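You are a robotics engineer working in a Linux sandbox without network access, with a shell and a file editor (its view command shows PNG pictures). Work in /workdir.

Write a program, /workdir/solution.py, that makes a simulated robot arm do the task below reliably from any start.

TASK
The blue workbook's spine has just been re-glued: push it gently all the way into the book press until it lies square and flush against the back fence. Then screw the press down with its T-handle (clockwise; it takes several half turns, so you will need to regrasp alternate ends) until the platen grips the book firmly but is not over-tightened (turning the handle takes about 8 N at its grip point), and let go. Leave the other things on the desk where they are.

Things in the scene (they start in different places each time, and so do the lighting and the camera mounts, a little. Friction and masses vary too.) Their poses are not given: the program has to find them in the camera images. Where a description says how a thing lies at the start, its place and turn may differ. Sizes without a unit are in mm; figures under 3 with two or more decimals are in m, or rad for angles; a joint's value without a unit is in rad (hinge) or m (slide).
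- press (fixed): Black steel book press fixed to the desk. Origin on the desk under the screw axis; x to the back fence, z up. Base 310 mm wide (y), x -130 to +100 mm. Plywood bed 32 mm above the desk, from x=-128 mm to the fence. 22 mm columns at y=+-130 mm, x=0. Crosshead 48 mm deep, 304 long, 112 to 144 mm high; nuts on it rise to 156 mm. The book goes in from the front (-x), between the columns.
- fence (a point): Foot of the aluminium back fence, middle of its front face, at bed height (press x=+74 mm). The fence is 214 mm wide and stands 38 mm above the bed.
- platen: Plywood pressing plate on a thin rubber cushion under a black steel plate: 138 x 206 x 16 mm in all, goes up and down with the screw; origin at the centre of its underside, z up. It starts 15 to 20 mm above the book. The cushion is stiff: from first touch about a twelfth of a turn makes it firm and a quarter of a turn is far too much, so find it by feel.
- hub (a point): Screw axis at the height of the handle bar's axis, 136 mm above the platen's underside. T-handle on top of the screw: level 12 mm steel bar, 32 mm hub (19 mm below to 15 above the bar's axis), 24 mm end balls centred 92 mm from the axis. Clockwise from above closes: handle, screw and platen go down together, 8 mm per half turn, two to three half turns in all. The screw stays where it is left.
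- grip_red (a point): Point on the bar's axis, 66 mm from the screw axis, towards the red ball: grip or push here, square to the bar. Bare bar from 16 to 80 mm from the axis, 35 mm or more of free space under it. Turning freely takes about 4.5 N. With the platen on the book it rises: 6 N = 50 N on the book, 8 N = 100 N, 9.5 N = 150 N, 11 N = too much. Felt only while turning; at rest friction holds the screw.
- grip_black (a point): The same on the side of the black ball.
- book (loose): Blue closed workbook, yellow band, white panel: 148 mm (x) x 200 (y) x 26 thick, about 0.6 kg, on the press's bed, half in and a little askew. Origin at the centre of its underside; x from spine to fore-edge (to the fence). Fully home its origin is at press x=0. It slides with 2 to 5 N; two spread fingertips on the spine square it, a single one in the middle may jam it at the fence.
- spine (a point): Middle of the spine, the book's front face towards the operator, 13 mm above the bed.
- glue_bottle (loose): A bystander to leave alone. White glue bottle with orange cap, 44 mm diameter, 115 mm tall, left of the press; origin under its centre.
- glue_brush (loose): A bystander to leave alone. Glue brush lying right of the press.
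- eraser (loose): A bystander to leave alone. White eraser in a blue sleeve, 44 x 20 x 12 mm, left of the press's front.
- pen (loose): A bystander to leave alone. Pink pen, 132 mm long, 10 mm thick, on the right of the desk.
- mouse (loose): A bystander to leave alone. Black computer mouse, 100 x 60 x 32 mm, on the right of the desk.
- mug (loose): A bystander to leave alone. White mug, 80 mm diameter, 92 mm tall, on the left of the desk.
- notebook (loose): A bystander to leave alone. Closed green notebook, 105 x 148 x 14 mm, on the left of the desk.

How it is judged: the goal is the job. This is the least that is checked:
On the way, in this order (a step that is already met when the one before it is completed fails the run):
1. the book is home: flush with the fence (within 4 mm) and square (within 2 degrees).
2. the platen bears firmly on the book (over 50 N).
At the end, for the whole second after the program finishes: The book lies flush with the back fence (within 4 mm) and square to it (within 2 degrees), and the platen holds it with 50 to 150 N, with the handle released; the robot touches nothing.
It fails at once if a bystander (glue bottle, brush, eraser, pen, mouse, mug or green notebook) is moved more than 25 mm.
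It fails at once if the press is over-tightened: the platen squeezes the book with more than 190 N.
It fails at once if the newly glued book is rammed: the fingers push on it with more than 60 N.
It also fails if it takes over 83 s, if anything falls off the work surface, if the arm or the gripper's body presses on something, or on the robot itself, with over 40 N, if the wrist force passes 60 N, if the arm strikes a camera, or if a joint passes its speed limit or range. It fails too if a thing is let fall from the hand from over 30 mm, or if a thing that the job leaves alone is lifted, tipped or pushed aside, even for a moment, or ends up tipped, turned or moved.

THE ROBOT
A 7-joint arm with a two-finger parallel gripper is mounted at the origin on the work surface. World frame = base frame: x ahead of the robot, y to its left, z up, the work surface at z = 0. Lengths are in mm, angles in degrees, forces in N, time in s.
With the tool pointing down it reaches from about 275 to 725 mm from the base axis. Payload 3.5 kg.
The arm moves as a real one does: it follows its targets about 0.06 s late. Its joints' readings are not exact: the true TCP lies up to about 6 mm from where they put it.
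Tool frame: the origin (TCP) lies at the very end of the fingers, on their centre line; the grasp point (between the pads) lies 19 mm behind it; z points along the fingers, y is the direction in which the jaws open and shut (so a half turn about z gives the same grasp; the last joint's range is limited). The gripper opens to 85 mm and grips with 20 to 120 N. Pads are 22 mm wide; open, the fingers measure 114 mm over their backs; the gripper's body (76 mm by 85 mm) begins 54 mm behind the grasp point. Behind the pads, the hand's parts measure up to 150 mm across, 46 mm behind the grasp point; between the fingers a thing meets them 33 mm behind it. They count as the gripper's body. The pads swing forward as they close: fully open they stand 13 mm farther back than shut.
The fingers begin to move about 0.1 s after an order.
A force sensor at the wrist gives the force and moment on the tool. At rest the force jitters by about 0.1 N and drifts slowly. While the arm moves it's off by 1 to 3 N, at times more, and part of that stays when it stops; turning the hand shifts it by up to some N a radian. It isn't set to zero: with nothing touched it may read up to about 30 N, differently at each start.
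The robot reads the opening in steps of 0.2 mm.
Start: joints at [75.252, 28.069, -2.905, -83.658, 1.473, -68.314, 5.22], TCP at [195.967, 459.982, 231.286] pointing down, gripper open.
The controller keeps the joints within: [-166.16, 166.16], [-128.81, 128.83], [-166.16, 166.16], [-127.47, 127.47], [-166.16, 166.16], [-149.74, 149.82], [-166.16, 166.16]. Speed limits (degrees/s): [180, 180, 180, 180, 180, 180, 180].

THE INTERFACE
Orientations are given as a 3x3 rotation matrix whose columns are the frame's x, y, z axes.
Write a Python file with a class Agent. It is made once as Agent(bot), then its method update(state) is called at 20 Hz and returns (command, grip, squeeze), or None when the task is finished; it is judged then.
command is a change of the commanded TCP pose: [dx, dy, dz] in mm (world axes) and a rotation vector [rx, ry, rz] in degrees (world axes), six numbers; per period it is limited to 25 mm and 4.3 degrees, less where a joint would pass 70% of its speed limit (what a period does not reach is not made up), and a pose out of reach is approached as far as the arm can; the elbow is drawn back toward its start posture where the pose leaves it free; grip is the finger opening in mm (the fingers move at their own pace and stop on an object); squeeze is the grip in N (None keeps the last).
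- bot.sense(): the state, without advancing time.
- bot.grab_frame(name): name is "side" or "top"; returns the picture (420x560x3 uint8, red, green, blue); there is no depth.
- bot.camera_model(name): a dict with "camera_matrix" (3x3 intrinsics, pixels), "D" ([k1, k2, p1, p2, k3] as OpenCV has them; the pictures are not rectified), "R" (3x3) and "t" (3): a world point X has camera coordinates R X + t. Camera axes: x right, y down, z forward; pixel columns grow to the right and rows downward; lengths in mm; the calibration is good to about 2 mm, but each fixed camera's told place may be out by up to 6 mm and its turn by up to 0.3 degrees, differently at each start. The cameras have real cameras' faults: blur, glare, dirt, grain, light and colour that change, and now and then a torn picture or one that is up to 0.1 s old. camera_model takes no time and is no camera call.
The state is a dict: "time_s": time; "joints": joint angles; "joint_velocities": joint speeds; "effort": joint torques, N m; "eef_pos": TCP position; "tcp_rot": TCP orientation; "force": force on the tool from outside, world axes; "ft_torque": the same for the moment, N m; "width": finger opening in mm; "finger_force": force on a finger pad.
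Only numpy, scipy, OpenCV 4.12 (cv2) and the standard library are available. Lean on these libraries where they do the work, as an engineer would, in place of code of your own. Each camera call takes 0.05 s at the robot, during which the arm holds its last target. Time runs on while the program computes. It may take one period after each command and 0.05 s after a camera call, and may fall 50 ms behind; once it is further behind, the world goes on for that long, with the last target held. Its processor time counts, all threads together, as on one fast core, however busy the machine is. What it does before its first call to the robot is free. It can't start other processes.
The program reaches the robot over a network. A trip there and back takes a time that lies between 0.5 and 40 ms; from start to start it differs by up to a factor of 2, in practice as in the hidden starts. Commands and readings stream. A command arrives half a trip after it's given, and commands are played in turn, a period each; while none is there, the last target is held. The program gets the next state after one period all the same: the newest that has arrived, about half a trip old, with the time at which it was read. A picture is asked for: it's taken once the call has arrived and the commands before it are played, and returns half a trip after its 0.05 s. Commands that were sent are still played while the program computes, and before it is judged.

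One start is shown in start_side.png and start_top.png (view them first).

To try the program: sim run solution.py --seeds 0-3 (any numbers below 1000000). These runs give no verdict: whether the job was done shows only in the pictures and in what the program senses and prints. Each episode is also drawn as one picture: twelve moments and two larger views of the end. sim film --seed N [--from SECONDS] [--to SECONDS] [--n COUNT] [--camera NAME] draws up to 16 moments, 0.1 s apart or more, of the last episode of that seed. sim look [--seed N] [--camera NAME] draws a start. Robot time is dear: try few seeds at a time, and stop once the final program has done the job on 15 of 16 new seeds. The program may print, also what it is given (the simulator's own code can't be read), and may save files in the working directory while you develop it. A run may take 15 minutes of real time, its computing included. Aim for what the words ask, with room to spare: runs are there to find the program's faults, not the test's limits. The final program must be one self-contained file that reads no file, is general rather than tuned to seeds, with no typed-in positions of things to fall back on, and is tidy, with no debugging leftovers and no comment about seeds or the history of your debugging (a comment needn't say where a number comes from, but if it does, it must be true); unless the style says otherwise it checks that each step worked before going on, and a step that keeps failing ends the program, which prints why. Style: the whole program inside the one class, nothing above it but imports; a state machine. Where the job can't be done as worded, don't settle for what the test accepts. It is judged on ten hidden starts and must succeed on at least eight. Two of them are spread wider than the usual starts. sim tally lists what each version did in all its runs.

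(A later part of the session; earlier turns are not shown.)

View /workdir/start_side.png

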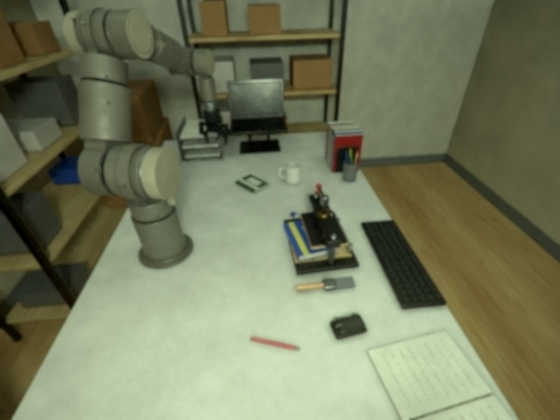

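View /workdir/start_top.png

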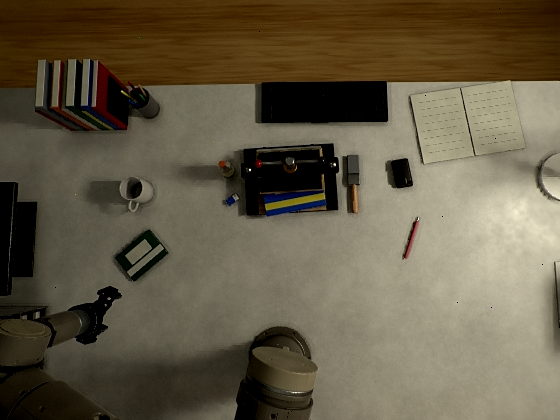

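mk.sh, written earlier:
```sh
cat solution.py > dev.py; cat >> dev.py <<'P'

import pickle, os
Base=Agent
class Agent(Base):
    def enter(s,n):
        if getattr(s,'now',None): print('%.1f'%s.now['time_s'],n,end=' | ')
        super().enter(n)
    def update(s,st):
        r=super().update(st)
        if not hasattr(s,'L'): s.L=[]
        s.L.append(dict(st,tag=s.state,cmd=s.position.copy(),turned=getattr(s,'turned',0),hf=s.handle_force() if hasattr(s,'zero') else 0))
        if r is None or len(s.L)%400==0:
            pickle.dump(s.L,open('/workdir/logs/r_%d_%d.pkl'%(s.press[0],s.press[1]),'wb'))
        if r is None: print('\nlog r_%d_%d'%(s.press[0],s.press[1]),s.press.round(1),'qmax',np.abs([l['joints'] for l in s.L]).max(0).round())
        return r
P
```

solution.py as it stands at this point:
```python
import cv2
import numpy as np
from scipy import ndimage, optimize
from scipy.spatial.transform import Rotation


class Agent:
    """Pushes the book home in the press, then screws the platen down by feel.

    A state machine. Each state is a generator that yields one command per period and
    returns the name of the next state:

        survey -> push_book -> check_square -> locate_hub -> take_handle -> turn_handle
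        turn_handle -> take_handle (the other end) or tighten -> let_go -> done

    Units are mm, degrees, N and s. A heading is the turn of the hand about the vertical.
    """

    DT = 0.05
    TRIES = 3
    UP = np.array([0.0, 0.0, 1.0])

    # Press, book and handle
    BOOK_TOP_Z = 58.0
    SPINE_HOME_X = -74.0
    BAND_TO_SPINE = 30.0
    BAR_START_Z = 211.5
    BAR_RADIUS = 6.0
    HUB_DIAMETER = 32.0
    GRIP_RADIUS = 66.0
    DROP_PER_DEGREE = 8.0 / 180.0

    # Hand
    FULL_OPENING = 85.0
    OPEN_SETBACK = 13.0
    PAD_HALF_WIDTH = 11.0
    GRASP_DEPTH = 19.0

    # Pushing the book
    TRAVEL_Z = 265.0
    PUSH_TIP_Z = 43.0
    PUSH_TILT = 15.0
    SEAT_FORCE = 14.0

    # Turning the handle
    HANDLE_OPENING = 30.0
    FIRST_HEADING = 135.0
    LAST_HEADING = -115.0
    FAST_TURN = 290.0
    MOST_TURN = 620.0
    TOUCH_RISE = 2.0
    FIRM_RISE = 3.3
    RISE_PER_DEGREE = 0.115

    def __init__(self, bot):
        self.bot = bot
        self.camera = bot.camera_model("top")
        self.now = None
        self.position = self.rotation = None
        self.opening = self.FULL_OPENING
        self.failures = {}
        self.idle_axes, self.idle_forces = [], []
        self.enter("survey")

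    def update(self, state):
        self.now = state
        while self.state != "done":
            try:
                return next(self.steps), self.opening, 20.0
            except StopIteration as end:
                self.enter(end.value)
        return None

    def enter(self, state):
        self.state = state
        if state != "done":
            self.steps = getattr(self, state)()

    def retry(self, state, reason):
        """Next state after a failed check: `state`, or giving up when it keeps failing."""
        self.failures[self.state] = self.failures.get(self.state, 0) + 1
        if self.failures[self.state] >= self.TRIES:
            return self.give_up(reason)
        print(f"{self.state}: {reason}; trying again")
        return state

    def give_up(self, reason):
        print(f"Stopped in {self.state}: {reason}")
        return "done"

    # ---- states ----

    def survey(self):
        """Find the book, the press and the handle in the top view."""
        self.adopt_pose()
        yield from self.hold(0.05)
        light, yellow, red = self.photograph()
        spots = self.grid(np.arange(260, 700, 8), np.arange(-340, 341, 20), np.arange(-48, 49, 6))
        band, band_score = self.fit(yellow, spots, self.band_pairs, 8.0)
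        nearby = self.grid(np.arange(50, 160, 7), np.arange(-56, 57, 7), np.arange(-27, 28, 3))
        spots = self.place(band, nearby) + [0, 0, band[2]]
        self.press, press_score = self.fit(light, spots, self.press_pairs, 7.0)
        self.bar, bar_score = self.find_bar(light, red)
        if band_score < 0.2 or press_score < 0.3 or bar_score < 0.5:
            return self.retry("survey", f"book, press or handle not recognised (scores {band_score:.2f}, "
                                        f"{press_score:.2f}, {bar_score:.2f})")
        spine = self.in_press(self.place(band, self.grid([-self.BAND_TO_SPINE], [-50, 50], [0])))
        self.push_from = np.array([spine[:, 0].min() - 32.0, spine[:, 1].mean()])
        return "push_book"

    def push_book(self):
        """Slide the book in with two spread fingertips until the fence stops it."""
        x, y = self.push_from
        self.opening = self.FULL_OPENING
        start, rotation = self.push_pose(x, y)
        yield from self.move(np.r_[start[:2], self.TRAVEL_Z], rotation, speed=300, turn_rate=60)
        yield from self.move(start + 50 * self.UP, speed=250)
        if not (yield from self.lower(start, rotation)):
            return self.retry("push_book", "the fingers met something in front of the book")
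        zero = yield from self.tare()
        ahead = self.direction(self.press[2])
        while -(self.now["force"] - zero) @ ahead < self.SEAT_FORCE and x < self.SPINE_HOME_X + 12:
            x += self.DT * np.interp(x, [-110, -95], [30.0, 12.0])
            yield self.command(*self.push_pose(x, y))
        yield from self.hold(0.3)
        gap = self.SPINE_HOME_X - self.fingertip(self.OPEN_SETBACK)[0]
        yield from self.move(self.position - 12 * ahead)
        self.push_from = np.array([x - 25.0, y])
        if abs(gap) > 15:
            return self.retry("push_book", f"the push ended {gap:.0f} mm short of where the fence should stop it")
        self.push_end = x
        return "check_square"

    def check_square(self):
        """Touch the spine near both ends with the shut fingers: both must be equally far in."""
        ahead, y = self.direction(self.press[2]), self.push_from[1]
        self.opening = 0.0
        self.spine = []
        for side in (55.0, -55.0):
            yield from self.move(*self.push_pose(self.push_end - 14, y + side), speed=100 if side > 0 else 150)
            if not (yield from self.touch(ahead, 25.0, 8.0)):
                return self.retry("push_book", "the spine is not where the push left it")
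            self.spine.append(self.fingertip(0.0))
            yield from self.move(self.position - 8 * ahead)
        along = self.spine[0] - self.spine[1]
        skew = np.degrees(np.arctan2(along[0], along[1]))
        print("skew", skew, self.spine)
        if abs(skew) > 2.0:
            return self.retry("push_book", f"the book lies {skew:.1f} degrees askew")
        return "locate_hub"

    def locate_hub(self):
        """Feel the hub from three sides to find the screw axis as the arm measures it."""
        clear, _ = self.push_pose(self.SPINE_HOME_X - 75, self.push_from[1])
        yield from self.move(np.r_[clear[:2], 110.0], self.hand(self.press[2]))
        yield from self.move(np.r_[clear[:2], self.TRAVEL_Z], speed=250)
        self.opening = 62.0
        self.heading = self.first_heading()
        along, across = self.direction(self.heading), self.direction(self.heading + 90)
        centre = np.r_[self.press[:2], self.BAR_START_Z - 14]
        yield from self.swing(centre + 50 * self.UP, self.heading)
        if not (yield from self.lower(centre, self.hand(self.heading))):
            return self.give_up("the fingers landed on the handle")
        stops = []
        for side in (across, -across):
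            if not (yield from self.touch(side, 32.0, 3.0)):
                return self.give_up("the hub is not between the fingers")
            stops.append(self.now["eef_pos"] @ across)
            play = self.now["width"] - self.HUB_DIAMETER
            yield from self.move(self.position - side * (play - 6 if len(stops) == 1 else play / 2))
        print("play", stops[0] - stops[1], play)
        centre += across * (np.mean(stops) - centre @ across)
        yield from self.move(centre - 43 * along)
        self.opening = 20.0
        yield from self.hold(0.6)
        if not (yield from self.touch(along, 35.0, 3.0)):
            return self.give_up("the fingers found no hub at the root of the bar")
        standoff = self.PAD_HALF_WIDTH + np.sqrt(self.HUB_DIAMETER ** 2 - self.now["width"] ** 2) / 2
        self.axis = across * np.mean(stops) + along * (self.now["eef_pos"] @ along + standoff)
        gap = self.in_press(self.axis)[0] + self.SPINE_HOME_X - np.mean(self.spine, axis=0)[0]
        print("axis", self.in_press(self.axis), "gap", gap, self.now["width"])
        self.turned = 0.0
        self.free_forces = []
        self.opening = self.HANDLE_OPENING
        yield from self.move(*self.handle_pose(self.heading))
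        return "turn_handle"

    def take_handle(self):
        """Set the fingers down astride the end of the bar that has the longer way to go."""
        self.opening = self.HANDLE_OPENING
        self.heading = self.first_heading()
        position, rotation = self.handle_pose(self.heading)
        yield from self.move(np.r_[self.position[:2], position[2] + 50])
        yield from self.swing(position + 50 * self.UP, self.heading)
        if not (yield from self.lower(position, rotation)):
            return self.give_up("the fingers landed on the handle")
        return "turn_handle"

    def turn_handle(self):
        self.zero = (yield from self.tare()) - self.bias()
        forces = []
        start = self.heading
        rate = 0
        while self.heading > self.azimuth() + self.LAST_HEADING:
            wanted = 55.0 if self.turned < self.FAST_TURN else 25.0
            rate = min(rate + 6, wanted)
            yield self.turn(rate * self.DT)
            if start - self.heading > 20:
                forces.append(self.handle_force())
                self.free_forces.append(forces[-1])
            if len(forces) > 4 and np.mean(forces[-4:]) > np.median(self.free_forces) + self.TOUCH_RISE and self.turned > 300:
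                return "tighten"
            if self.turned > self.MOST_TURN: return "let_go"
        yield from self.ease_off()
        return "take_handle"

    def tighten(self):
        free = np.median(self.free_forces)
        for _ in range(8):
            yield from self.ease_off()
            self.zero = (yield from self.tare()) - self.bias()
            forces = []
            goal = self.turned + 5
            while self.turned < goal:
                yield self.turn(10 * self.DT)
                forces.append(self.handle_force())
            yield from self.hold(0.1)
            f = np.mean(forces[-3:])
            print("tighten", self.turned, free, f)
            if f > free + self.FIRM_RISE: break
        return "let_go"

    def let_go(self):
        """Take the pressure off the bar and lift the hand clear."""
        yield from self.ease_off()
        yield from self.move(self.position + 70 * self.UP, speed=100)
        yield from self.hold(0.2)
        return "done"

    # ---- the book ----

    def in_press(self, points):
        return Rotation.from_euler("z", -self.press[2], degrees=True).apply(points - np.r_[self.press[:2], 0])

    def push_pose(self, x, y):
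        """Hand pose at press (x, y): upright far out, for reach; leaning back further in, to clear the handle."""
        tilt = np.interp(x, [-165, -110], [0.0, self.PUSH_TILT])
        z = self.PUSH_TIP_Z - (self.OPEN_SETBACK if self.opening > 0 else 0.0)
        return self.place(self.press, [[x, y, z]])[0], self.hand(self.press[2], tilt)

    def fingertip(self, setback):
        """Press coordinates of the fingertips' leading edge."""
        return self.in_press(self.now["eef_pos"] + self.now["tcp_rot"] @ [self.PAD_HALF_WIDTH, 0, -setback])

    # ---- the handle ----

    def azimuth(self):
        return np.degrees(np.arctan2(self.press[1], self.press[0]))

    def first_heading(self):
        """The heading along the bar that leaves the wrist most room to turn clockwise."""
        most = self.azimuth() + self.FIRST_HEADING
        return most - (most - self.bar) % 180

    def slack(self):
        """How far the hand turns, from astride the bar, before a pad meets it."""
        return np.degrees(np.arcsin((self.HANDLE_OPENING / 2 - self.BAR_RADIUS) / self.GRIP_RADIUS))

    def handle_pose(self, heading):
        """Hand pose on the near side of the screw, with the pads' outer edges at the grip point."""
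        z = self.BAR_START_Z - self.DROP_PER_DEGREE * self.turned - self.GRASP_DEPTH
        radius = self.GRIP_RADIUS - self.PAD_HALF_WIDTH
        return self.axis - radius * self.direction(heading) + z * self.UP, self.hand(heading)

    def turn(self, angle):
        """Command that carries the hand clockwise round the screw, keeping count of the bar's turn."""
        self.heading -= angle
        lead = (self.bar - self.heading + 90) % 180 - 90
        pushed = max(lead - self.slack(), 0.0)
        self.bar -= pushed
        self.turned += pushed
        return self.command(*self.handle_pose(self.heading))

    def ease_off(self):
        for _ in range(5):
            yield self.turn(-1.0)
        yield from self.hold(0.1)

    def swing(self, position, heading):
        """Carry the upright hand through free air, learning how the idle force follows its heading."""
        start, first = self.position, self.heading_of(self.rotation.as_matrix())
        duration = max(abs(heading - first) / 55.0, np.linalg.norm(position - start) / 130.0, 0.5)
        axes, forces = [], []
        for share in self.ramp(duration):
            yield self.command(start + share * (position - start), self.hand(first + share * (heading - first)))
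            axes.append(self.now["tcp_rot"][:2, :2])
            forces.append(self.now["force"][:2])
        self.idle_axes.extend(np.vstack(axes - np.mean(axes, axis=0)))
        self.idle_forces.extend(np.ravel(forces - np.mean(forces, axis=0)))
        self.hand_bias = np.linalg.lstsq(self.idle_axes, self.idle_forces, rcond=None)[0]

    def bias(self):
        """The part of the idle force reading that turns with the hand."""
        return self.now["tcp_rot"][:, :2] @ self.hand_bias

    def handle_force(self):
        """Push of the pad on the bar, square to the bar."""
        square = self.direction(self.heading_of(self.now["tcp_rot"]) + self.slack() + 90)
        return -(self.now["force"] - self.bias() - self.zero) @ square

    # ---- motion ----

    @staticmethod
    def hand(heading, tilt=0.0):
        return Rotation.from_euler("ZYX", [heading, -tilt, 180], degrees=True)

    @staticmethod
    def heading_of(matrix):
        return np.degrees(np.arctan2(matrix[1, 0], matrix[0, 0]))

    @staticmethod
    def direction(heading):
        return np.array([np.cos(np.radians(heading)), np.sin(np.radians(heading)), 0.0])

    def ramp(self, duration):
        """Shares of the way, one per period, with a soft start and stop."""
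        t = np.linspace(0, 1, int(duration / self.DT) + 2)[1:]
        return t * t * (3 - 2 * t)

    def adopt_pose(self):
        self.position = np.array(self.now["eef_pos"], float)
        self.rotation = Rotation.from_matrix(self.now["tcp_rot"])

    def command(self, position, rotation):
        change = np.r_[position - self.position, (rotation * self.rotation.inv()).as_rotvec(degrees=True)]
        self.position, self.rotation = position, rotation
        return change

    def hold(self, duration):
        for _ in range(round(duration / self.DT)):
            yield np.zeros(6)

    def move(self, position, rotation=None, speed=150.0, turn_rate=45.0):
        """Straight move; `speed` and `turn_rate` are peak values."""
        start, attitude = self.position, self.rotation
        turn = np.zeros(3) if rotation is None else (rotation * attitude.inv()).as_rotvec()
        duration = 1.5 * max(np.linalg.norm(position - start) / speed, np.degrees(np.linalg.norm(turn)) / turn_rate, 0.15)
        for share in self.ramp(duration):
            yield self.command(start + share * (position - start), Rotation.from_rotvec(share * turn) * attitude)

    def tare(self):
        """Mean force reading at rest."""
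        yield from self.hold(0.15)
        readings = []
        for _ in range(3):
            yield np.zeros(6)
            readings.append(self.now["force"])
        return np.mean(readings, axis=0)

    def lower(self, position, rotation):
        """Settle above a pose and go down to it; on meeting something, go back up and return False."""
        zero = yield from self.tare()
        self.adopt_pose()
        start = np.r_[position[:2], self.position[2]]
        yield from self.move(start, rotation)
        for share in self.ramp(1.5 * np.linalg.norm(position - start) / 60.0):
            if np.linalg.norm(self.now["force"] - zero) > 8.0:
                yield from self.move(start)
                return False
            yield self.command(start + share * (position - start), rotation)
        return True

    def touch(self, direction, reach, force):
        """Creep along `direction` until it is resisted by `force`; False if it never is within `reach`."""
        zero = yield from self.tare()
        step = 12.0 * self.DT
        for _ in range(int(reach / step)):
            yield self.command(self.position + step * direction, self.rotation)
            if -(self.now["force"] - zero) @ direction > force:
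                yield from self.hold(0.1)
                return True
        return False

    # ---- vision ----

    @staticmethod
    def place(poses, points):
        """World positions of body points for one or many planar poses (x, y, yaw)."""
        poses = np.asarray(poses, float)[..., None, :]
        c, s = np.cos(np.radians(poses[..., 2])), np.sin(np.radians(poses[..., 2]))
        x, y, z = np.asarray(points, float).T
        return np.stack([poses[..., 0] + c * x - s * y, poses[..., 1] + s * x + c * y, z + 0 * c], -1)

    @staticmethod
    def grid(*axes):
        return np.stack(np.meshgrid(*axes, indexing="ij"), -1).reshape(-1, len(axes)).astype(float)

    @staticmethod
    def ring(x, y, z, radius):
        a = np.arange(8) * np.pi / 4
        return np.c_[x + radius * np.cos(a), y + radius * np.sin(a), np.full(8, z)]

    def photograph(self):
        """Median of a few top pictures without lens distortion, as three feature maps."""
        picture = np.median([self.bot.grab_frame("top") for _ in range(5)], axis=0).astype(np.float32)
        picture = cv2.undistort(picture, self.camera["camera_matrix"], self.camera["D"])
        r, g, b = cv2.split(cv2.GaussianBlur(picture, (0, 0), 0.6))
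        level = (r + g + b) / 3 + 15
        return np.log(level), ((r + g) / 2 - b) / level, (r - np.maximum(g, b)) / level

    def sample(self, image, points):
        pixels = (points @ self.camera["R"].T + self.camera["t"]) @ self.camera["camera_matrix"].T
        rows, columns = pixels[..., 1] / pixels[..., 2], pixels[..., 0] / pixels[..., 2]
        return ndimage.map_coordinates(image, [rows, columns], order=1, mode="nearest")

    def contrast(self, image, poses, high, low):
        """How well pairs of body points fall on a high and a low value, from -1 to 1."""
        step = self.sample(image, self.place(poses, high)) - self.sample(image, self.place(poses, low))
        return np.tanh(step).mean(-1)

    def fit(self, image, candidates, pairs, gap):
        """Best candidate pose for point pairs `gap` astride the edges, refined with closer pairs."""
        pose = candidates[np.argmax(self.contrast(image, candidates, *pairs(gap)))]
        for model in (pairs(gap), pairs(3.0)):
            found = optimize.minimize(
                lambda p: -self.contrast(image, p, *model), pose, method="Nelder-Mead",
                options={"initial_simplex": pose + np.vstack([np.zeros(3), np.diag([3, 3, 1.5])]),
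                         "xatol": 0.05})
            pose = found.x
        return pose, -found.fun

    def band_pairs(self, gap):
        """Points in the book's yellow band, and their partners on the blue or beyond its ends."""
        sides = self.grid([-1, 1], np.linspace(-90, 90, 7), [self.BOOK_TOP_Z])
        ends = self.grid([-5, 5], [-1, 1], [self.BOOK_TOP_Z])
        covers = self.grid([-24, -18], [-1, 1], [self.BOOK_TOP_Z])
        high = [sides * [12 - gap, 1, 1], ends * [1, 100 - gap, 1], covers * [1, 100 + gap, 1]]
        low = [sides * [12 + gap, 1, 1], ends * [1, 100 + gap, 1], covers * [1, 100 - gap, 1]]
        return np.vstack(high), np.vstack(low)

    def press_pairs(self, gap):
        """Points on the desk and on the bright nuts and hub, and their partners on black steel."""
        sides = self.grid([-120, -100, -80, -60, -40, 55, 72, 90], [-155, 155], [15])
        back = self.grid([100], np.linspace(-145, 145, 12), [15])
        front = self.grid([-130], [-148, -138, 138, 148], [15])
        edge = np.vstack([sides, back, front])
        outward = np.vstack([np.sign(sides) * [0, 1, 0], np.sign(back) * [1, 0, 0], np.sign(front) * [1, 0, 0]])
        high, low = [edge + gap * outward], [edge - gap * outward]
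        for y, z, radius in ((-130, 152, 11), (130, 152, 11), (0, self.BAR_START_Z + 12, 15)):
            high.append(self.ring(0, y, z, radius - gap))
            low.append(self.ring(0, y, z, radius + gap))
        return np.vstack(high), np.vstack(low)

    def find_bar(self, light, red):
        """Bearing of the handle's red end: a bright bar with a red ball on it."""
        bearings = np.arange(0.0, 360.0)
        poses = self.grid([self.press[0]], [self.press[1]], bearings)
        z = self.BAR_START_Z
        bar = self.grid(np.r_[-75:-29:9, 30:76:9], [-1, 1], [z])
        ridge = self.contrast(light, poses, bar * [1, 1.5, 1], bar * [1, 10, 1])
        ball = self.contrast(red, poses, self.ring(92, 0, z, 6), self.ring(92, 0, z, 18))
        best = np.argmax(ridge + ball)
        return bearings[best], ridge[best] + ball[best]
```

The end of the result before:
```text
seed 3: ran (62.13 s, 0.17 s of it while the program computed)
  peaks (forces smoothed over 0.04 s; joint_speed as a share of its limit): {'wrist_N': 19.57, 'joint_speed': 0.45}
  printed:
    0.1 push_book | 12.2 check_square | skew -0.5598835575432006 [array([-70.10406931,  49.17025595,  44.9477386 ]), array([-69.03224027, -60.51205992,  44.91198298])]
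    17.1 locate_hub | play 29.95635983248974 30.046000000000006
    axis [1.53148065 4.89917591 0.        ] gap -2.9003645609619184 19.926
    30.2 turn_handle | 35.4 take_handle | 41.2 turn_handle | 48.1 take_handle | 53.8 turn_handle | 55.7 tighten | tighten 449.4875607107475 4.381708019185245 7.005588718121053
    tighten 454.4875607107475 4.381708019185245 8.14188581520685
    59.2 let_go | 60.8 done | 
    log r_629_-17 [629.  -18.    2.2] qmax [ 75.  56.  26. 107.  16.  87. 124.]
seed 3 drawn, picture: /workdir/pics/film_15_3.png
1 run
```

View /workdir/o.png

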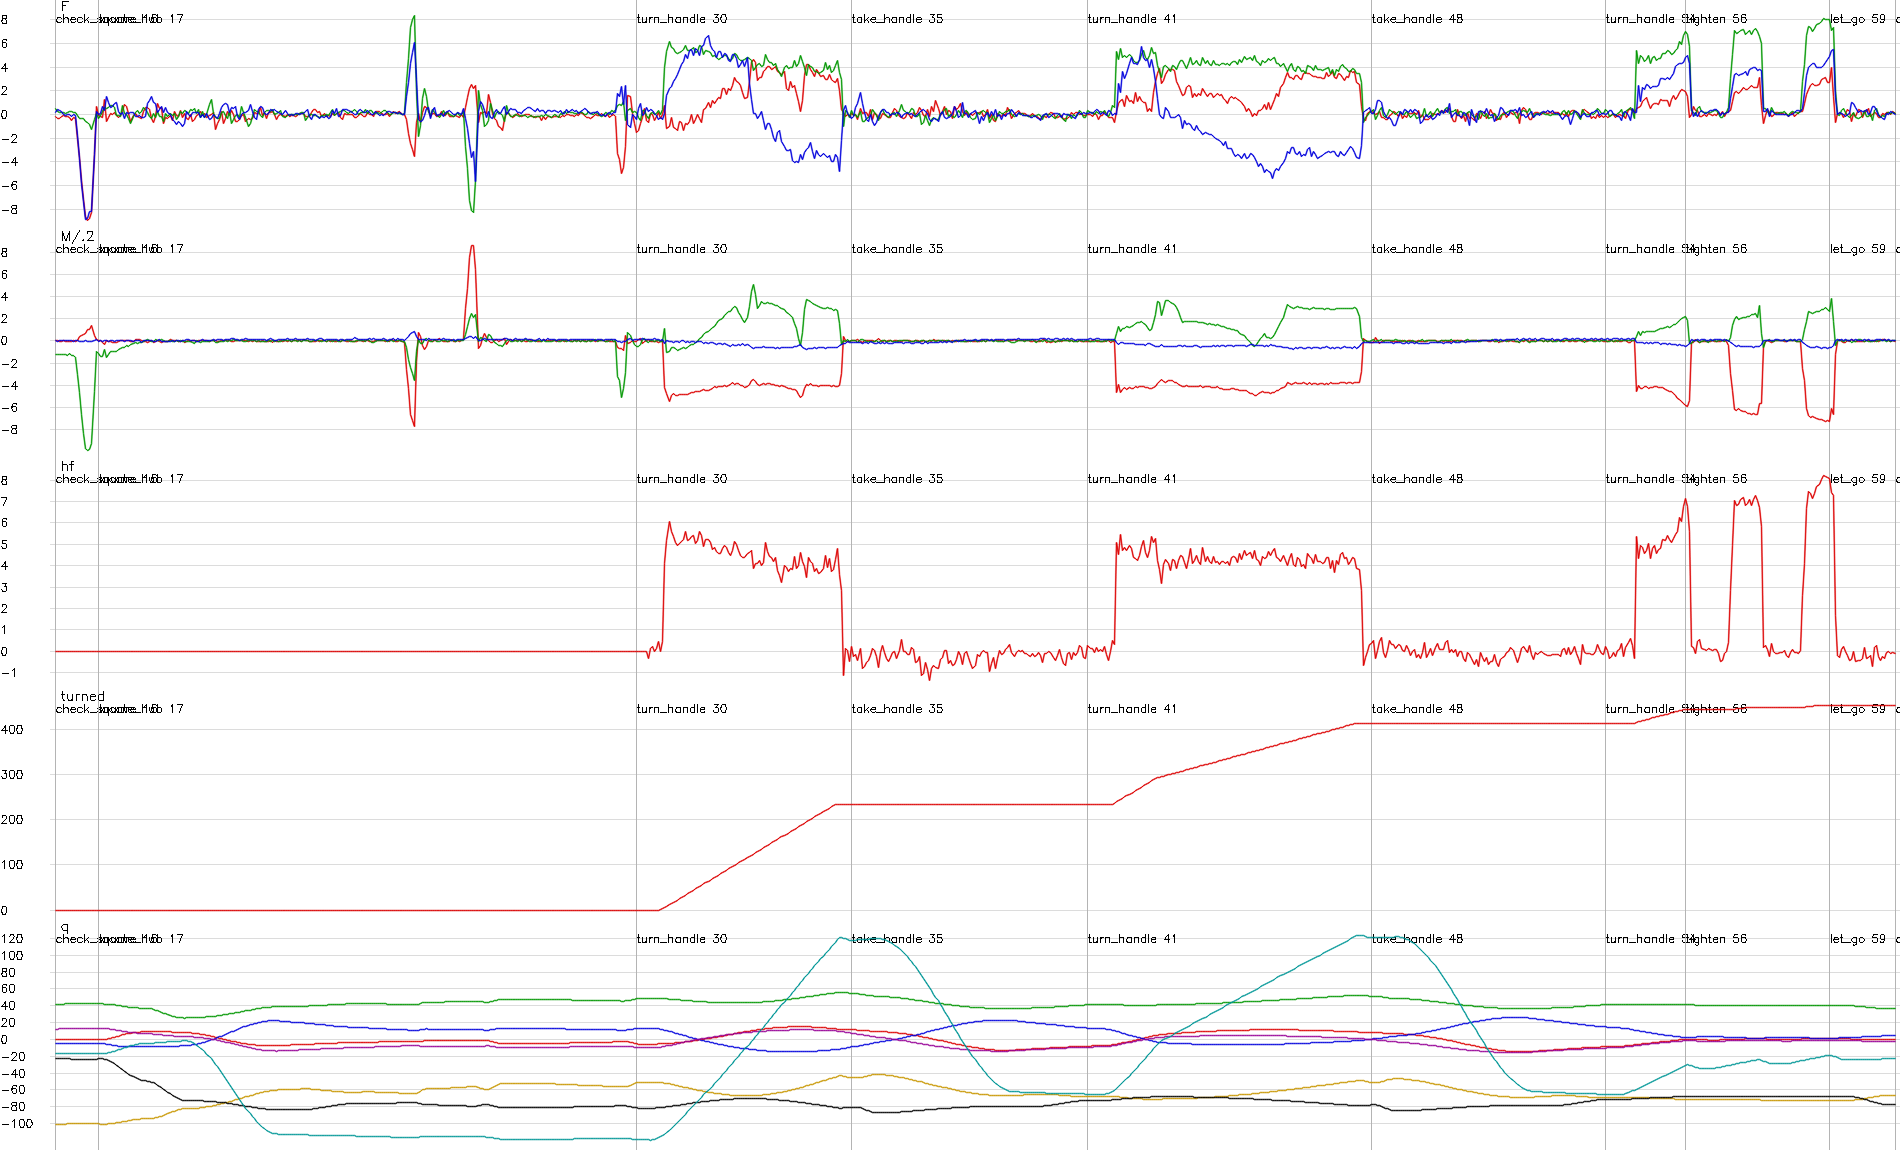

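```bash
cd /workdir; cat > p4.py <<'E'
import pickle,sys;import numpy as np
np.set_printoptions(precision=2,suppress=True,linewidth=200)
L=pickle.load(open('logs/%s.pkl'%sys.argv[1],'rb'));g=lambda k:np.array([l[k] for l in L])
t=g('time_s');R=g('tcp_rot');F=g('force');M=g('ft_torque');tag=g('tag');T=g('turned');hf=g('hf')
I=(tag=='take_handle')&(abs(hf)<1.5)
A=np.concatenate([np.tile(np.eye(3),(len(R),1,1)),R[:,:,:2]],2);o=[]
for Y in(F,M):
    x=np.linalg.lstsq(A[I][:,:2].reshape(-1,5),Y[I][:,:2].ravel(),rcond=None)[0];x[2]=Y[I][:,2].mean()
    o.append(np.einsum('nji,nj->ni',R,Y-A@x))
f,m=o;h=np.arctan2(R[:,1,0],R[:,0,0]);B=np.c_[h*0+1,np.cos(h),np.sin(h)]
m[:,2]-=B@np.linalg.lstsq(B[I],m[I,2],rcond=None)[0]
J=np.where((tag=='turn_handle')&(hf>2.5))[0]
for k in range(0,len(J)-8,8):
    j=J[k:k+8];a=f[j].mean(0);b=m[j].mean(0)*1000
    print(T[j].mean().round(),np.degrees(h[j].mean()).round(),a,b,'hf %.2f'%hf[j].mean(),'xc %.1f'%((b[2]-15*a[0])/a[1]),'tq/66 %.2f'%((55*a[1]-b[2])/66))
J=J[T[J]<330];print(np.linalg.lstsq(np.c_[J*0+1,f[J,0],f[J,2]],hf[J],rcond=None)[0])
E
python p4.py r_629_-17
```

```text
15.0 107.0 [-0.76  5.29  2.39] [-967.14 -110.88  -44.63] hf 5.17 xc -6.3 tq/66 5.08
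37.0 85.0 [-0.69  5.48  4.99] [-947.41  -95.26  -44.35] hf 5.28 xc -6.2 tq/66 5.24
59.0 63.0 [0.32 5.34 5.8 ] [-888.39  122.4   -53.88] hf 5.17 xc -11.0 tq/66 5.27
81.0 41.0 [1.64 4.83 5.03] [-818.13  401.07  -78.38] hf 4.73 xc -21.3 tq/66 5.21
103.0 19.0 [2.33 4.75 4.51] [-790.4   500.25  -82.13] hf 4.66 xc -24.7 tq/66 5.20
125.0 -3.0 [3.33 4.29 1.07] [-766.01  715.22 -102.77] hf 4.27 xc -35.6 tq/66 5.13
147.0 -25.0 [ 3.85  4.35 -1.3 ] [-784.86  666.96 -100.16] hf 4.38 xc -36.3 tq/66 5.14
169.0 -47.0 [ 2.78  3.89 -2.93] [-846.42  491.65  -89.99] hf 3.81 xc -33.8 tq/66 4.61
191.0 -69.0 [ 2.47  4.15 -3.34] [-885.72  385.    -80.95] hf 4.08 xc -28.5 tq/66 4.68
213.0 -91.0 [ 3.3   3.77 -3.41] [-809.4   623.74  -95.11] hf 3.91 xc -38.4 tq/66 4.58
233.0 -89.0 [ 2.17  3.98 -3.18] [-800.26  402.3   -71.53] hf 4.05 xc -26.2 tq/66 4.40
252.0 50.0 [1.1  4.92 3.5 ] [-857.23  239.39  -66.83] hf 4.80 xc -16.9 tq/66 5.11
274.0 28.0 [1.04 4.78 4.59] [-834.58  292.6   -75.54] hf 4.61 xc -19.1 tq/66 5.13
293.0 7.0 [2.62 4.38 1.56] [-775.15  522.51  -90.7 ] hf 4.41 xc -29.7 tq/66 5.03
304.0 -5.0 [ 2.99  4.1  -0.28] [-756.84  577.1   -87.97] hf 4.18 xc -32.4 tq/66 4.75
314.0 -15.0 [ 1.91  4.32 -0.98] [-816.45  345.71  -81.58] hf 4.26 xc -25.5 tq/66 4.83
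324.0 -25.0 [ 1.7   4.37 -1.7 ] [-828.65  307.33  -78.06] hf 4.30 xc -23.7 tq/66 4.82
334.0 -35.0 [ 1.4   4.25 -2.54] [-862.85  247.27  -64.57] hf 4.17 xc -20.2 tq/66 4.52
344.0 -45.0 [ 0.96  4.55 -3.51] [-896.03  123.86  -59.76] hf 4.44 xc -16.3 tq/66 4.70
354.0 -55.0 [ 0.26  4.53 -4.01] [-948.32   -7.09  -49.58] hf 4.36 xc -11.8 tq/66 4.53
364.0 -65.0 [ 1.19  4.48 -4.81] [-912.26  142.1   -55.71] hf 4.48 xc -16.4 tq/66 4.58
374.0 -75.0 [ 3.12  3.95 -3.32] [-781.78  583.31  -93.77] hf 4.26 xc -35.6 tq/66 4.71
384.0 -85.0 [ 3.31  3.84 -3.24] [-769.98  589.13  -88.6 ] hf 4.21 xc -36.0 tq/66 4.54
394.0 -95.0 [ 3.19  3.82 -3.38] [-771.95  579.31  -84.79] hf 4.22 xc -34.7 tq/66 4.47
404.0 -105.0 [ 3.22  3.81 -3.32] [-763.22  580.03  -85.04] hf 4.26 xc -34.9 tq/66 4.47
412.0 -92.0 [ 2.55  3.73 -2.69] [-749.25  441.05  -71.75] hf 4.11 xc -29.5 tq/66 4.20
421.0 58.0 [0.89 4.66 2.17] [-837.43  157.86  -61.19] hf 4.70 xc -16.0 tq/66 4.81
431.0 48.0 [1.01 4.99 2.78] [-854.9   219.96  -65.67] hf 5.02 xc -16.2 tq/66 5.15
[ 4.64 -0.13  0.09]
```

```bash
cd /workdir; cat > k.py <<'E'
import pickle,numpy as np
from scipy.optimize import least_squares
L=pickle.load(open('logs/e1.pkl','rb'))+pickle.load(open('logs/r_629_-17.pkl','rb'));g=lambda k:np.array([l[k] for l in L])
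P=g('eef_pos');Z=g('tcp_rot')[:,:,2];q=np.radians(g('joints'))
d=lambda x:np.linalg.norm(P-x[0]*Z-[0,0,x[1]],axis=1)
r=least_squares(lambda x:d(x)-np.sqrt(x[2]**2+x[3]**2*np.cos(q[:,3])),[350,300,550,500]);print(r.x,r.fun.std())
x=r.x
for z in(30,190,245,265):
  print(z,[np.sqrt(max(x[2]**2+x[3]**2*np.cos(np.radians(a))-(z+x[0]-x[1])**2,0)).round() for a in(0,20,127)])
E
python k.py
```

```text
[297.59594867 272.15947275 529.13009318 566.54190402] 13.654018415751224
30 [np.float64(773.0), np.float64(761.0), np.float64(289.0)]
190 [np.float64(745.0), np.float64(732.0), np.float64(201.0)]
245 [np.float64(727.0), np.float64(713.0), np.float64(117.0)]
265 [np.float64(719.0), np.float64(705.0), np.float64(50.0)]
```

```bash
cd /workdir; python - <<'E'
s=open('solution.py').read()
vis=s[s.index('    # ---- vision ----'):]
head='''import cv2
import numpy as np
from scipy import ndimage, optimize
from scipy.spatial.transform import Rotation


class Agent:
    """Pushes the book home in the press, then screws the platen down by feel.

    A state machine. Each state is a generator that yields one command per period and
    returns the name of the next state:

        survey -> push_book -> check_square -> locate_hub -> check_flush
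               -> turn_handle <-> change_ends
               -> tighten -> let_go -> done

    The fingers stand astride the handle's bar and one pad pushes it round, so the wrist
    feels the screw's resistance and no strain from the grasp.

    Units are mm, degrees, N and s. A heading is the turn of the hand about the vertical.
    """

    DT = 0.05
    TRIES = 3
    UP = np.array([0.0, 0.0, 1.0])

    # Book, press and handle
    BOOK_TOP_Z = 58.0
    BAND_TO_SPINE = 30.0
    SPINE_HOME_X = -74.0
    BAR_START_Z = 211.5
    BAR_RADIUS = 6.0
    HUB_DIAMETER = 32.0
    GRIP_RADIUS = 66.0
    DROP_PER_DEGREE = 8.0 / 180.0

    # Hand
    FULL_OPENING = 85.0
    OPEN_SETBACK = 13.0
    PAD_HALF_WIDTH = 11.0
    GRASP_DEPTH = 19.0
    SQUEEZE = 20.0
    TRAVEL_Z = 260.0

    # Pushing the book
    PUSH_TIP_Z = 43.0
    PUSH_TILT = 15.0
    SEAT_FORCE = 14.0

    # Turning the handle
    STROKE_OPENING = 30.0
    STROKE_END = -105.0       # heading, counted from the line from the arm's base to the press
    FREE_TURN = 300.0         # the platen is still clear of the book after this much
    MOST_TURN = 600.0
    TOUCH_RISE = 1.5          # handle force above free turning that shows the platen has landed
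    FIRM_RISE = 3.4           # the same for about 100 N on the book
    MOST_RISE = 5.0           # the same for about 150 N
    RISE_PER_DEGREE = 0.12

    def __init__(self, bot):
        self.bot = bot
        self.camera = bot.camera_model("top")
        self.now = None                            # latest state of the robot
        self.position = self.rotation = None       # commanded pose
        self.opening = self.FULL_OPENING
        self.press = None                          # x, y and yaw, as the camera sees them
        self.push_from = self.spine = None         # in press coordinates
        self.axis = None                           # foot of the screw axis, found by touch
        self.bar = self.heading = None             # bearing of the bar, heading of the hand
        self.turned = 0.0
        self.zero = self.hand_bias = None          # idle force: fixed part, part that turns with the hand
        self.idle_axes, self.idle_forces, self.free_forces = [], [], []
        self.failures = {}
        self.enter("survey")

    def update(self, state):
        self.now = state
        while self.state != "done":
            try:
                return next(self.steps), self.opening, self.SQUEEZE
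            except StopIteration as end:
                self.enter(end.value)
        return None

    def enter(self, state):
        self.state = state
        if state != "done":
            self.steps = getattr(self, state)()

    def retry(self, state, reason):
        """Next state after a failed check: `state`, or the end when the check keeps failing."""
        self.failures[self.state] = self.failures.get(self.state, 0) + 1
        if self.failures[self.state] >= self.TRIES:
            return self.give_up(reason)
        print(f"{self.state}: {reason}; trying again")
        return state

    def give_up(self, reason):
        print(f"Stopped in {self.state}: {reason}")
        return "done"

    # ---- states ----

    def survey(self):
        """Find the book, the press and the handle in the top view."""
        self.adopt_pose()
        yield from self.hold(0.05)
        light, yellow, red = self.photograph()
        spots = self.grid(np.arange(260, 700, 8), np.arange(-340, 341, 20), np.arange(-48, 49, 6))
        band, band_score = self.fit(yellow, spots, self.band_pairs, 8.0)
        nearby = self.grid(np.arange(50, 160, 7), np.arange(-56, 57, 7), np.arange(-27, 28, 3))
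        spots = self.place(band, nearby) + [0, 0, band[2]]
        self.press, press_score = self.fit(light, spots, self.press_pairs, 7.0)
        self.bar, bar_score = self.find_bar(light, red)
        if band_score < 0.15 or press_score < 0.25 or bar_score < 0.4:
            return self.retry("survey", f"book, press or handle not recognised (scores {band_score:.2f}, "
                                        f"{press_score:.2f}, {bar_score:.2f})")
        spine = self.in_press(self.place(band, self.grid([-self.BAND_TO_SPINE], [-50, 50], [0])))
        self.push_from = np.array([min(spine[:, 0].min(), -130.0) - 32.0, spine[:, 1].mean()])
        return "push_book"

    def push_book(self):
        """Slide the book in with two spread fingertips, towards the middle, until the fence stops it."""
        x, y = self.push_from
        self.opening = self.FULL_OPENING
        start, rotation = self.push_pose(x, y)
        height = self.TRAVEL_Z if self.position[2] > 150 else self.position[2]
        yield from self.move(np.r_[start[:2], height], rotation, speed=300, turn_rate=60)
        yield from self.move(start + 55 * self.UP, speed=250)
        if not (yield from self.lower(start, rotation)):
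            self.push_from[0] -= 15.0
            return self.retry("push_book", "the fingers met something in front of the book")
        zero = yield from self.tare()
        ahead = self.direction(self.press[2])
        steering = [x + 25.0, self.SPINE_HOME_X - 15.0]
        while (zero - self.now["force"]) @ ahead < self.SEAT_FORCE and x < self.SPINE_HOME_X + 15:
            x += self.DT * np.interp(x, [-112, -98], [28.0, 12.0])
            yield self.command(*self.push_pose(x, np.interp(x, steering, [y, 0.0])))
        yield from self.hold(0.3)
        self.spine = self.fingertip(self.OPEN_SETBACK)
        yield from self.move(self.position - 12 * ahead)
        gap = self.SPINE_HOME_X - self.spine[0]
        if abs(gap) > 18:
            yield from self.back_out()
            return self.retry("push_book", f"the push ended {gap:.0f} mm from where the fence should stop it")
        self.push_from[1] = 0.0
        return "check_square"

    def check_square(self):
        """Touch the spine on either side with the shut fingers: both places must be equally far in."""
        ahead = self.direction(self.press[2])
        self.opening = 0.0
        places = []
        for y in (55.0, -55.0):
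            yield from self.move(*self.push_pose(self.spine[0] - 18, y))
            if (yield from self.touch(ahead, 25.0, 6.0)):
                places.append(self.fingertip(0.0))
            yield from self.move(self.position - 8 * ahead)
        yield from self.back_out()
        if len(places) < 2:
            return self.retry("push_book", "the spine is not where the push left it")
        self.spine = np.mean(places, axis=0)
        skew = np.degrees(np.arctan2(*(places[0] - places[1])[:2]))
        if abs(skew) > 2.0:
            return self.retry("push_book", f"the book lies {skew:.1f} degrees askew")
        print(f"Book pushed in, {skew:.1f} degrees from square")
        return "locate_hub"

    def locate_hub(self):
        """Feel the hub from three sides to find the screw axis as the arm measures it."""
        yield from self.rise()
        self.opening = 72.0
        self.heading = self.first_heading()
        along, across = self.direction(self.heading), self.direction(self.heading + 90)
        centre = np.r_[self.press[:2], self.BAR_START_Z - 16]
        yield from self.swing(centre + 50 * self.UP, self.heading)
        if not (yield from self.lower(centre, self.hand(self.heading))):
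            return self.retry("locate_hub", "the fingers landed on the handle")
        play = self.now["width"] - self.HUB_DIAMETER
        stops = []
        for side, rebound in ((across, play - 6), (-across, play / 2)):
            if not (yield from self.touch(side, play, 3.0)):
                return self.retry("locate_hub", "the hub is not between the fingers")
            stops.append(self.now["eef_pos"] @ across)
            yield from self.move(self.position - rebound * side)
        if abs(stops[0] - stops[1] - play) > 8.0:
            return self.retry("locate_hub", "what is between the fingers is not as wide as the hub")
        centre += across * (np.mean(stops) - centre @ across)
        yield from self.move(centre - 45 * along)
        self.opening = 20.0
        yield from self.hold(0.5)
        if not (yield from self.touch(along, 40.0, 3.0)):
            return self.retry("locate_hub", "the fingers found no hub at the root of the bar")
        half_chord = np.sqrt(max(self.HUB_DIAMETER ** 2 - self.now["width"] ** 2, 0.0)) / 2
        depth = self.now["eef_pos"] @ along + self.PAD_HALF_WIDTH + half_chord
        self.axis = across * np.mean(stops) + along * depth
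        self.opening = self.STROKE_OPENING
        yield from self.move(*self.handle_pose(self.heading))
        return "check_flush"

    def check_flush(self):
        """The spine must lie as near to the screw axis as it does with the book against the fence."""
        gap = self.in_press(self.axis)[0] + self.SPINE_HOME_X - self.spine[0]
        if gap > 4.0:
            yield from self.rise()
            return self.retry("push_book", f"the book is {gap:.1f} mm short of the fence")
        print(f"Book home, measured gap {gap:.1f} mm")
        return "turn_handle"

    def turn_handle(self):
        """One clockwise stroke, until the wrist has no more room or the platen lands."""
        yield from self.zero_handle_force()
        rate, first, forces = 0.0, self.turned, []
        while self.heading > self.azimuth() + self.STROKE_END:
            rate = min(rate + 5.0, 50.0 if self.turned < self.FREE_TURN else 25.0)
            yield self.turn(rate * self.DT)
            forces.append(self.handle_force())
            if self.turned > first + 10 and self.turned < self.FREE_TURN + 20:
                self.free_forces.append(forces[-1])
            rise = self.TOUCH_RISE if self.turned > self.FREE_TURN else self.TOUCH_RISE + 1.0
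            if len(self.free_forces) > 20 and np.median(forces[-5:]) > self.free_force() + rise:
                return "tighten"
            if self.turned > self.MOST_TURN:
                yield from self.release()
                return self.give_up("the platen has not met the book after more turns than it can need")
        yield from self.ease_off()
        if self.turned > first + 40 and np.median(forces) < 1.5:
            yield from self.rise()
            return self.give_up("the fingers went round without the handle")
        return "change_ends"

    def change_ends(self):
        """Lift off, swing back and set the fingers down astride the other end of the bar."""
        self.heading = self.first_heading()
        position, rotation = self.handle_pose(self.heading)
        yield from self.move(np.r_[self.position[:2], position[2] + 48])
        self.opening = self.STROKE_OPENING + 16
        yield from self.swing(position + 48 * self.UP, self.heading)
        if not (yield from self.lower(position, rotation)):
            return self.retry("change_ends", "the fingers landed on the handle")
        self.opening = self.STROKE_OPENING
        yield from self.hold(0.1)
        return "turn_handle"

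    def tighten(self):
        """Short slow pushes, each from a fresh zero, until the handle force says the book is firmly held."""
        angle = 4.0
        for _ in range(6):
            yield from self.ease_off()
            yield from self.zero_handle_force()
            goal, forces = self.turned + angle, []
            while self.turned < goal:
                yield self.turn(10.0 * self.DT)
                forces.append(self.handle_force())
            rise = np.mean(forces[-3:]) - self.free_force()
            if rise < self.TOUCH_RISE / 2:
                yield from self.ease_off()
                return "turn_handle"
            if rise > self.MOST_RISE:
                yield from self.release()
                return self.give_up(f"the press is too tight ({rise:.1f} N above free turning)")
            if rise > self.FIRM_RISE - 0.5:
                print(f"Firm after {self.turned:.0f} degrees: {self.free_force() + rise:.1f} N on the handle, "
                      f"{self.free_force():.1f} N turning freely")
                return "let_go"
            angle = np.clip((self.FIRM_RISE - 0.2 - rise) / self.RISE_PER_DEGREE, 4.0, 10.0)
        yield from self.release()
        return self.give_up("the handle force does not rise as the platen is screwed down")

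    def let_go(self):
        """Leave the handle and make sure that the hand is free."""
        yield from self.release()
        force = (yield from self.tare()) - self.bias() - self.zero
        if np.linalg.norm(force) > 5.0:
            return self.retry("let_go", "the hand still touches something")
        return "done"

    # ---- the book ----

    def in_press(self, points):
        return Rotation.from_euler("z", -self.press[2], degrees=True).apply(points - np.r_[self.press[:2], 0])

    def push_pose(self, x, y):
        """Hand pose at press (x, y): upright far out, for reach; leaning back further in, to clear the handle."""
        tilt = np.interp(x, [-165, -110], [0.0, self.PUSH_TILT])
        z = self.PUSH_TIP_Z - (self.OPEN_SETBACK if self.opening > 0 else 0.0)
        return self.place(self.press, [[x, y, z]])[0], self.hand(self.press[2], tilt)

    def fingertip(self, setback):
        """Press coordinates of the fingertips' leading edge."""
        return self.in_press(self.now["eef_pos"] + self.now["tcp_rot"] @ [self.PAD_HALF_WIDTH, 0, -setback])

    def back_out(self):
        """Withdraw from the spine to where the upright hand can rise past the handle."""
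        yield from self.move(self.place(self.press, [[-160.0, 0.0, 100.0]])[0], self.hand(self.press[2]))

    # ---- the handle ----

    def azimuth(self):
        return np.degrees(np.arctan2(self.press[1], self.press[0]))

    def first_heading(self):
        """The heading along the bar that leaves the longest stroke within the wrist's range and the arm's reach."""
        most = self.azimuth() + np.interp(np.hypot(*self.press[:2]), [640, 680], [135.0, 95.0])
        return most - (most - self.bar) % 180

    def handle_pose(self, heading):
        """Hand pose astride the bar, with the pads' outer edges at the grip point."""
        z = self.BAR_START_Z - self.DROP_PER_DEGREE * self.turned - self.GRASP_DEPTH
        radius = self.GRIP_RADIUS - self.PAD_HALF_WIDTH
        return self.axis - radius * self.direction(heading) + z * self.UP, self.hand(heading)

    def turn(self, angle):
        """Command that carries the hand clockwise round the screw, keeping count of the bar's turn."""
        self.heading -= angle
        slack = np.degrees(np.arcsin((self.STROKE_OPENING / 2 - self.BAR_RADIUS) / self.GRIP_RADIUS))
        lead = (self.bar - self.heading + 90) % 180 - 90
        pushed = max(lead - slack, 0.0)
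        self.bar -= pushed
        self.turned += pushed
        return self.command(*self.handle_pose(self.heading))

    def ease_off(self):
        """Turn the hand back until neither pad touches the bar."""
        for _ in range(6):
            yield self.turn(-1.0)
        yield from self.hold(0.1)

    def release(self):
        yield from self.ease_off()
        yield from self.rise()

    def swing(self, position, heading):
        """Carry the upright hand through free air, learning how the idle force follows its heading."""
        start, first = self.position, self.heading_of(self.rotation.as_matrix())
        duration = max(abs(heading - first) / 55.0, np.linalg.norm(position - start) / 130.0, 0.5)
        axes, forces = [], []
        for share in self.ramp(duration):
            yield self.command(start + share * (position - start), self.hand(first + share * (heading - first)))
            axes.append(self.now["tcp_rot"][:2, :2])
            forces.append(self.now["force"][:2])
        self.idle_axes.extend(np.vstack(axes - np.mean(axes, axis=0)))
        self.idle_forces.extend(np.ravel(forces - np.mean(forces, axis=0)))
        design = np.array(self.idle_axes)
        self.hand_bias = np.linalg.solve(design.T @ design + np.eye(2), design.T @ self.idle_forces)

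    def bias(self):
        """The part of the idle force reading that turns with the hand."""
        return self.now["tcp_rot"][:, :2] @ self.hand_bias

    def zero_handle_force(self):
        self.zero = (yield from self.tare()) - self.bias()

    def handle_force(self):
        """Push of the pad's edge on the bar, along the helix that this edge follows."""
        trail = np.degrees(np.arctan2(self.STROKE_OPENING / 2, self.GRIP_RADIUS))
        slope = np.degrees(self.DROP_PER_DEGREE) / self.GRIP_RADIUS
        travel = self.direction(self.heading_of(self.now["tcp_rot"]) + trail + 90) - slope * self.UP
        return (self.zero + self.bias() - self.now["force"]) @ travel

    def free_force(self):
        """Handle force with the platen clear of the book, from the latest free turning."""
        return np.median(self.free_forces[-70:])

'''
mo=s[s.index('    # ---- motion ----'):s.index('    # ---- vision ----')]
mo=mo.replace('''    def tare(self):''','''    def rise(self):
        yield from self.move(np.r_[self.position[:2], self.TRAVEL_Z], speed=200)

    def tare(self):''')
mo=mo.replace('''        duration = 1.5 * max(np.linalg.norm(position - start) / speed, np.degrees(np.linalg.norm(turn)) / turn_rate, 0.15)
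        for share in self.ramp(duration):''','''        duration = max(np.linalg.norm(position - start) / speed, np.degrees(np.linalg.norm(turn)) / turn_rate)
        for share in self.ramp(1.5 * max(duration, 0.15)):''')
mo=mo.replace("if -(self.now[\"force\"] - zero) @ direction","if (zero - self.now[\"force\"]) @ direction")
mo=mo.replace('''    def adopt_pose(self):
''','''    def adopt_pose(self):
        """Take the measured pose as the commanded one; only right at rest in free air."""
''')
vis=vis.replace("Median of a few top pictures without lens distortion, as three feature maps.","Brightness, yellowness and redness of the median of a few undistorted top pictures.")
open('solution.py','w').write(head+mo+vis)
E
sed -i "s/if hasattr(s,'zero') else 0/if s.zero is not None else 0/; s/        if r is None or len/        if s.press is None: return r\n        if r is None or len/" mk.sh; sh mk.sh; sim run dev.py --seeds 9-11
```

```text
seed 9: ran (58.41 s, 0.2 s of it while the program computed)
  peaks (forces smoothed over 0.04 s; joint_speed as a share of its limit): {'wrist_N': 17.75, 'joint_speed': 0.45}
  printed:
    0.1 push_book | 12.1 check_square | Book pushed in, -0.0 degrees from square
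    17.9 locate_hub | 29.9 check_flush | Book home, measured gap -2.0 mm
    29.9 turn_handle | 35.0 change_ends | 40.6 turn_handle | 46.8 change_ends | 52.5 turn_handle | 54.0 tighten | Firm after 402 degrees: 7.5 N on the handle, 4.5 N turning freely
    55.8 let_go | 57.1 done | 
    log r_529_-163 [ 529.  -163.3    8.6] qmax [ 75.  47.  31. 116.  28.  76. 109.]
seed 10: ran (61.73 s, 0.18 s of it while the program computed)
  peaks (forces smoothed over 0.04 s; joint_speed as a share of its limit): {'wrist_N': 20.35, 'joint_speed': 0.45}
  printed:
    0.1 push_book | 12.8 check_square | Book pushed in, -0.6 degrees from square
    18.5 locate_hub | 30.8 check_flush | Book home, measured gap -2.6 mm
    30.8 turn_handle | 35.5 change_ends | 41.2 turn_handle | 47.1 change_ends | 52.8 turn_handle | 55.5 tighten | Firm after 421 degrees: 7.8 N on the handle, 4.5 N turning freely
    59.1 let_go | 60.4 done | 
    log r_618_-80 [618.3 -80.5 -11.6] qmax [ 75.  53.  26. 107.  16.  84. 113.]
seed 11: ran (61.99 s, 0.13 s of it while the program computed)
  peaks (forces smoothed over 0.04 s; joint_speed as a share of its limit): {'wrist_N': 18.95, 'joint_speed': 0.45}
  printed:
    0.1 push_book | 12.1 check_square | Book pushed in, -0.5 degrees from square
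    17.9 locate_hub | 29.8 check_flush | Book home, measured gap -2.0 mm
    29.8 turn_handle | 34.9 change_ends | 40.7 turn_handle | 46.9 change_ends | 52.6 turn_handle | 55.7 tighten | Firm after 451 degrees: 8.1 N on the handle, 4.7 N turning freely
    59.3 let_go | 60.7 done | 
    log r_547_-7 [547.7  -8.  -15.1] qmax [ 75.  48.  28. 117.  18.  76. 111.]
seed 9 drawn, picture: /workdir/pics/film_18_9.png
seed 10 drawn, picture: /workdir/pics/film_18_10.png
seed 11 drawn, picture: /workdir/pics/film_18_11.png
3 run
```

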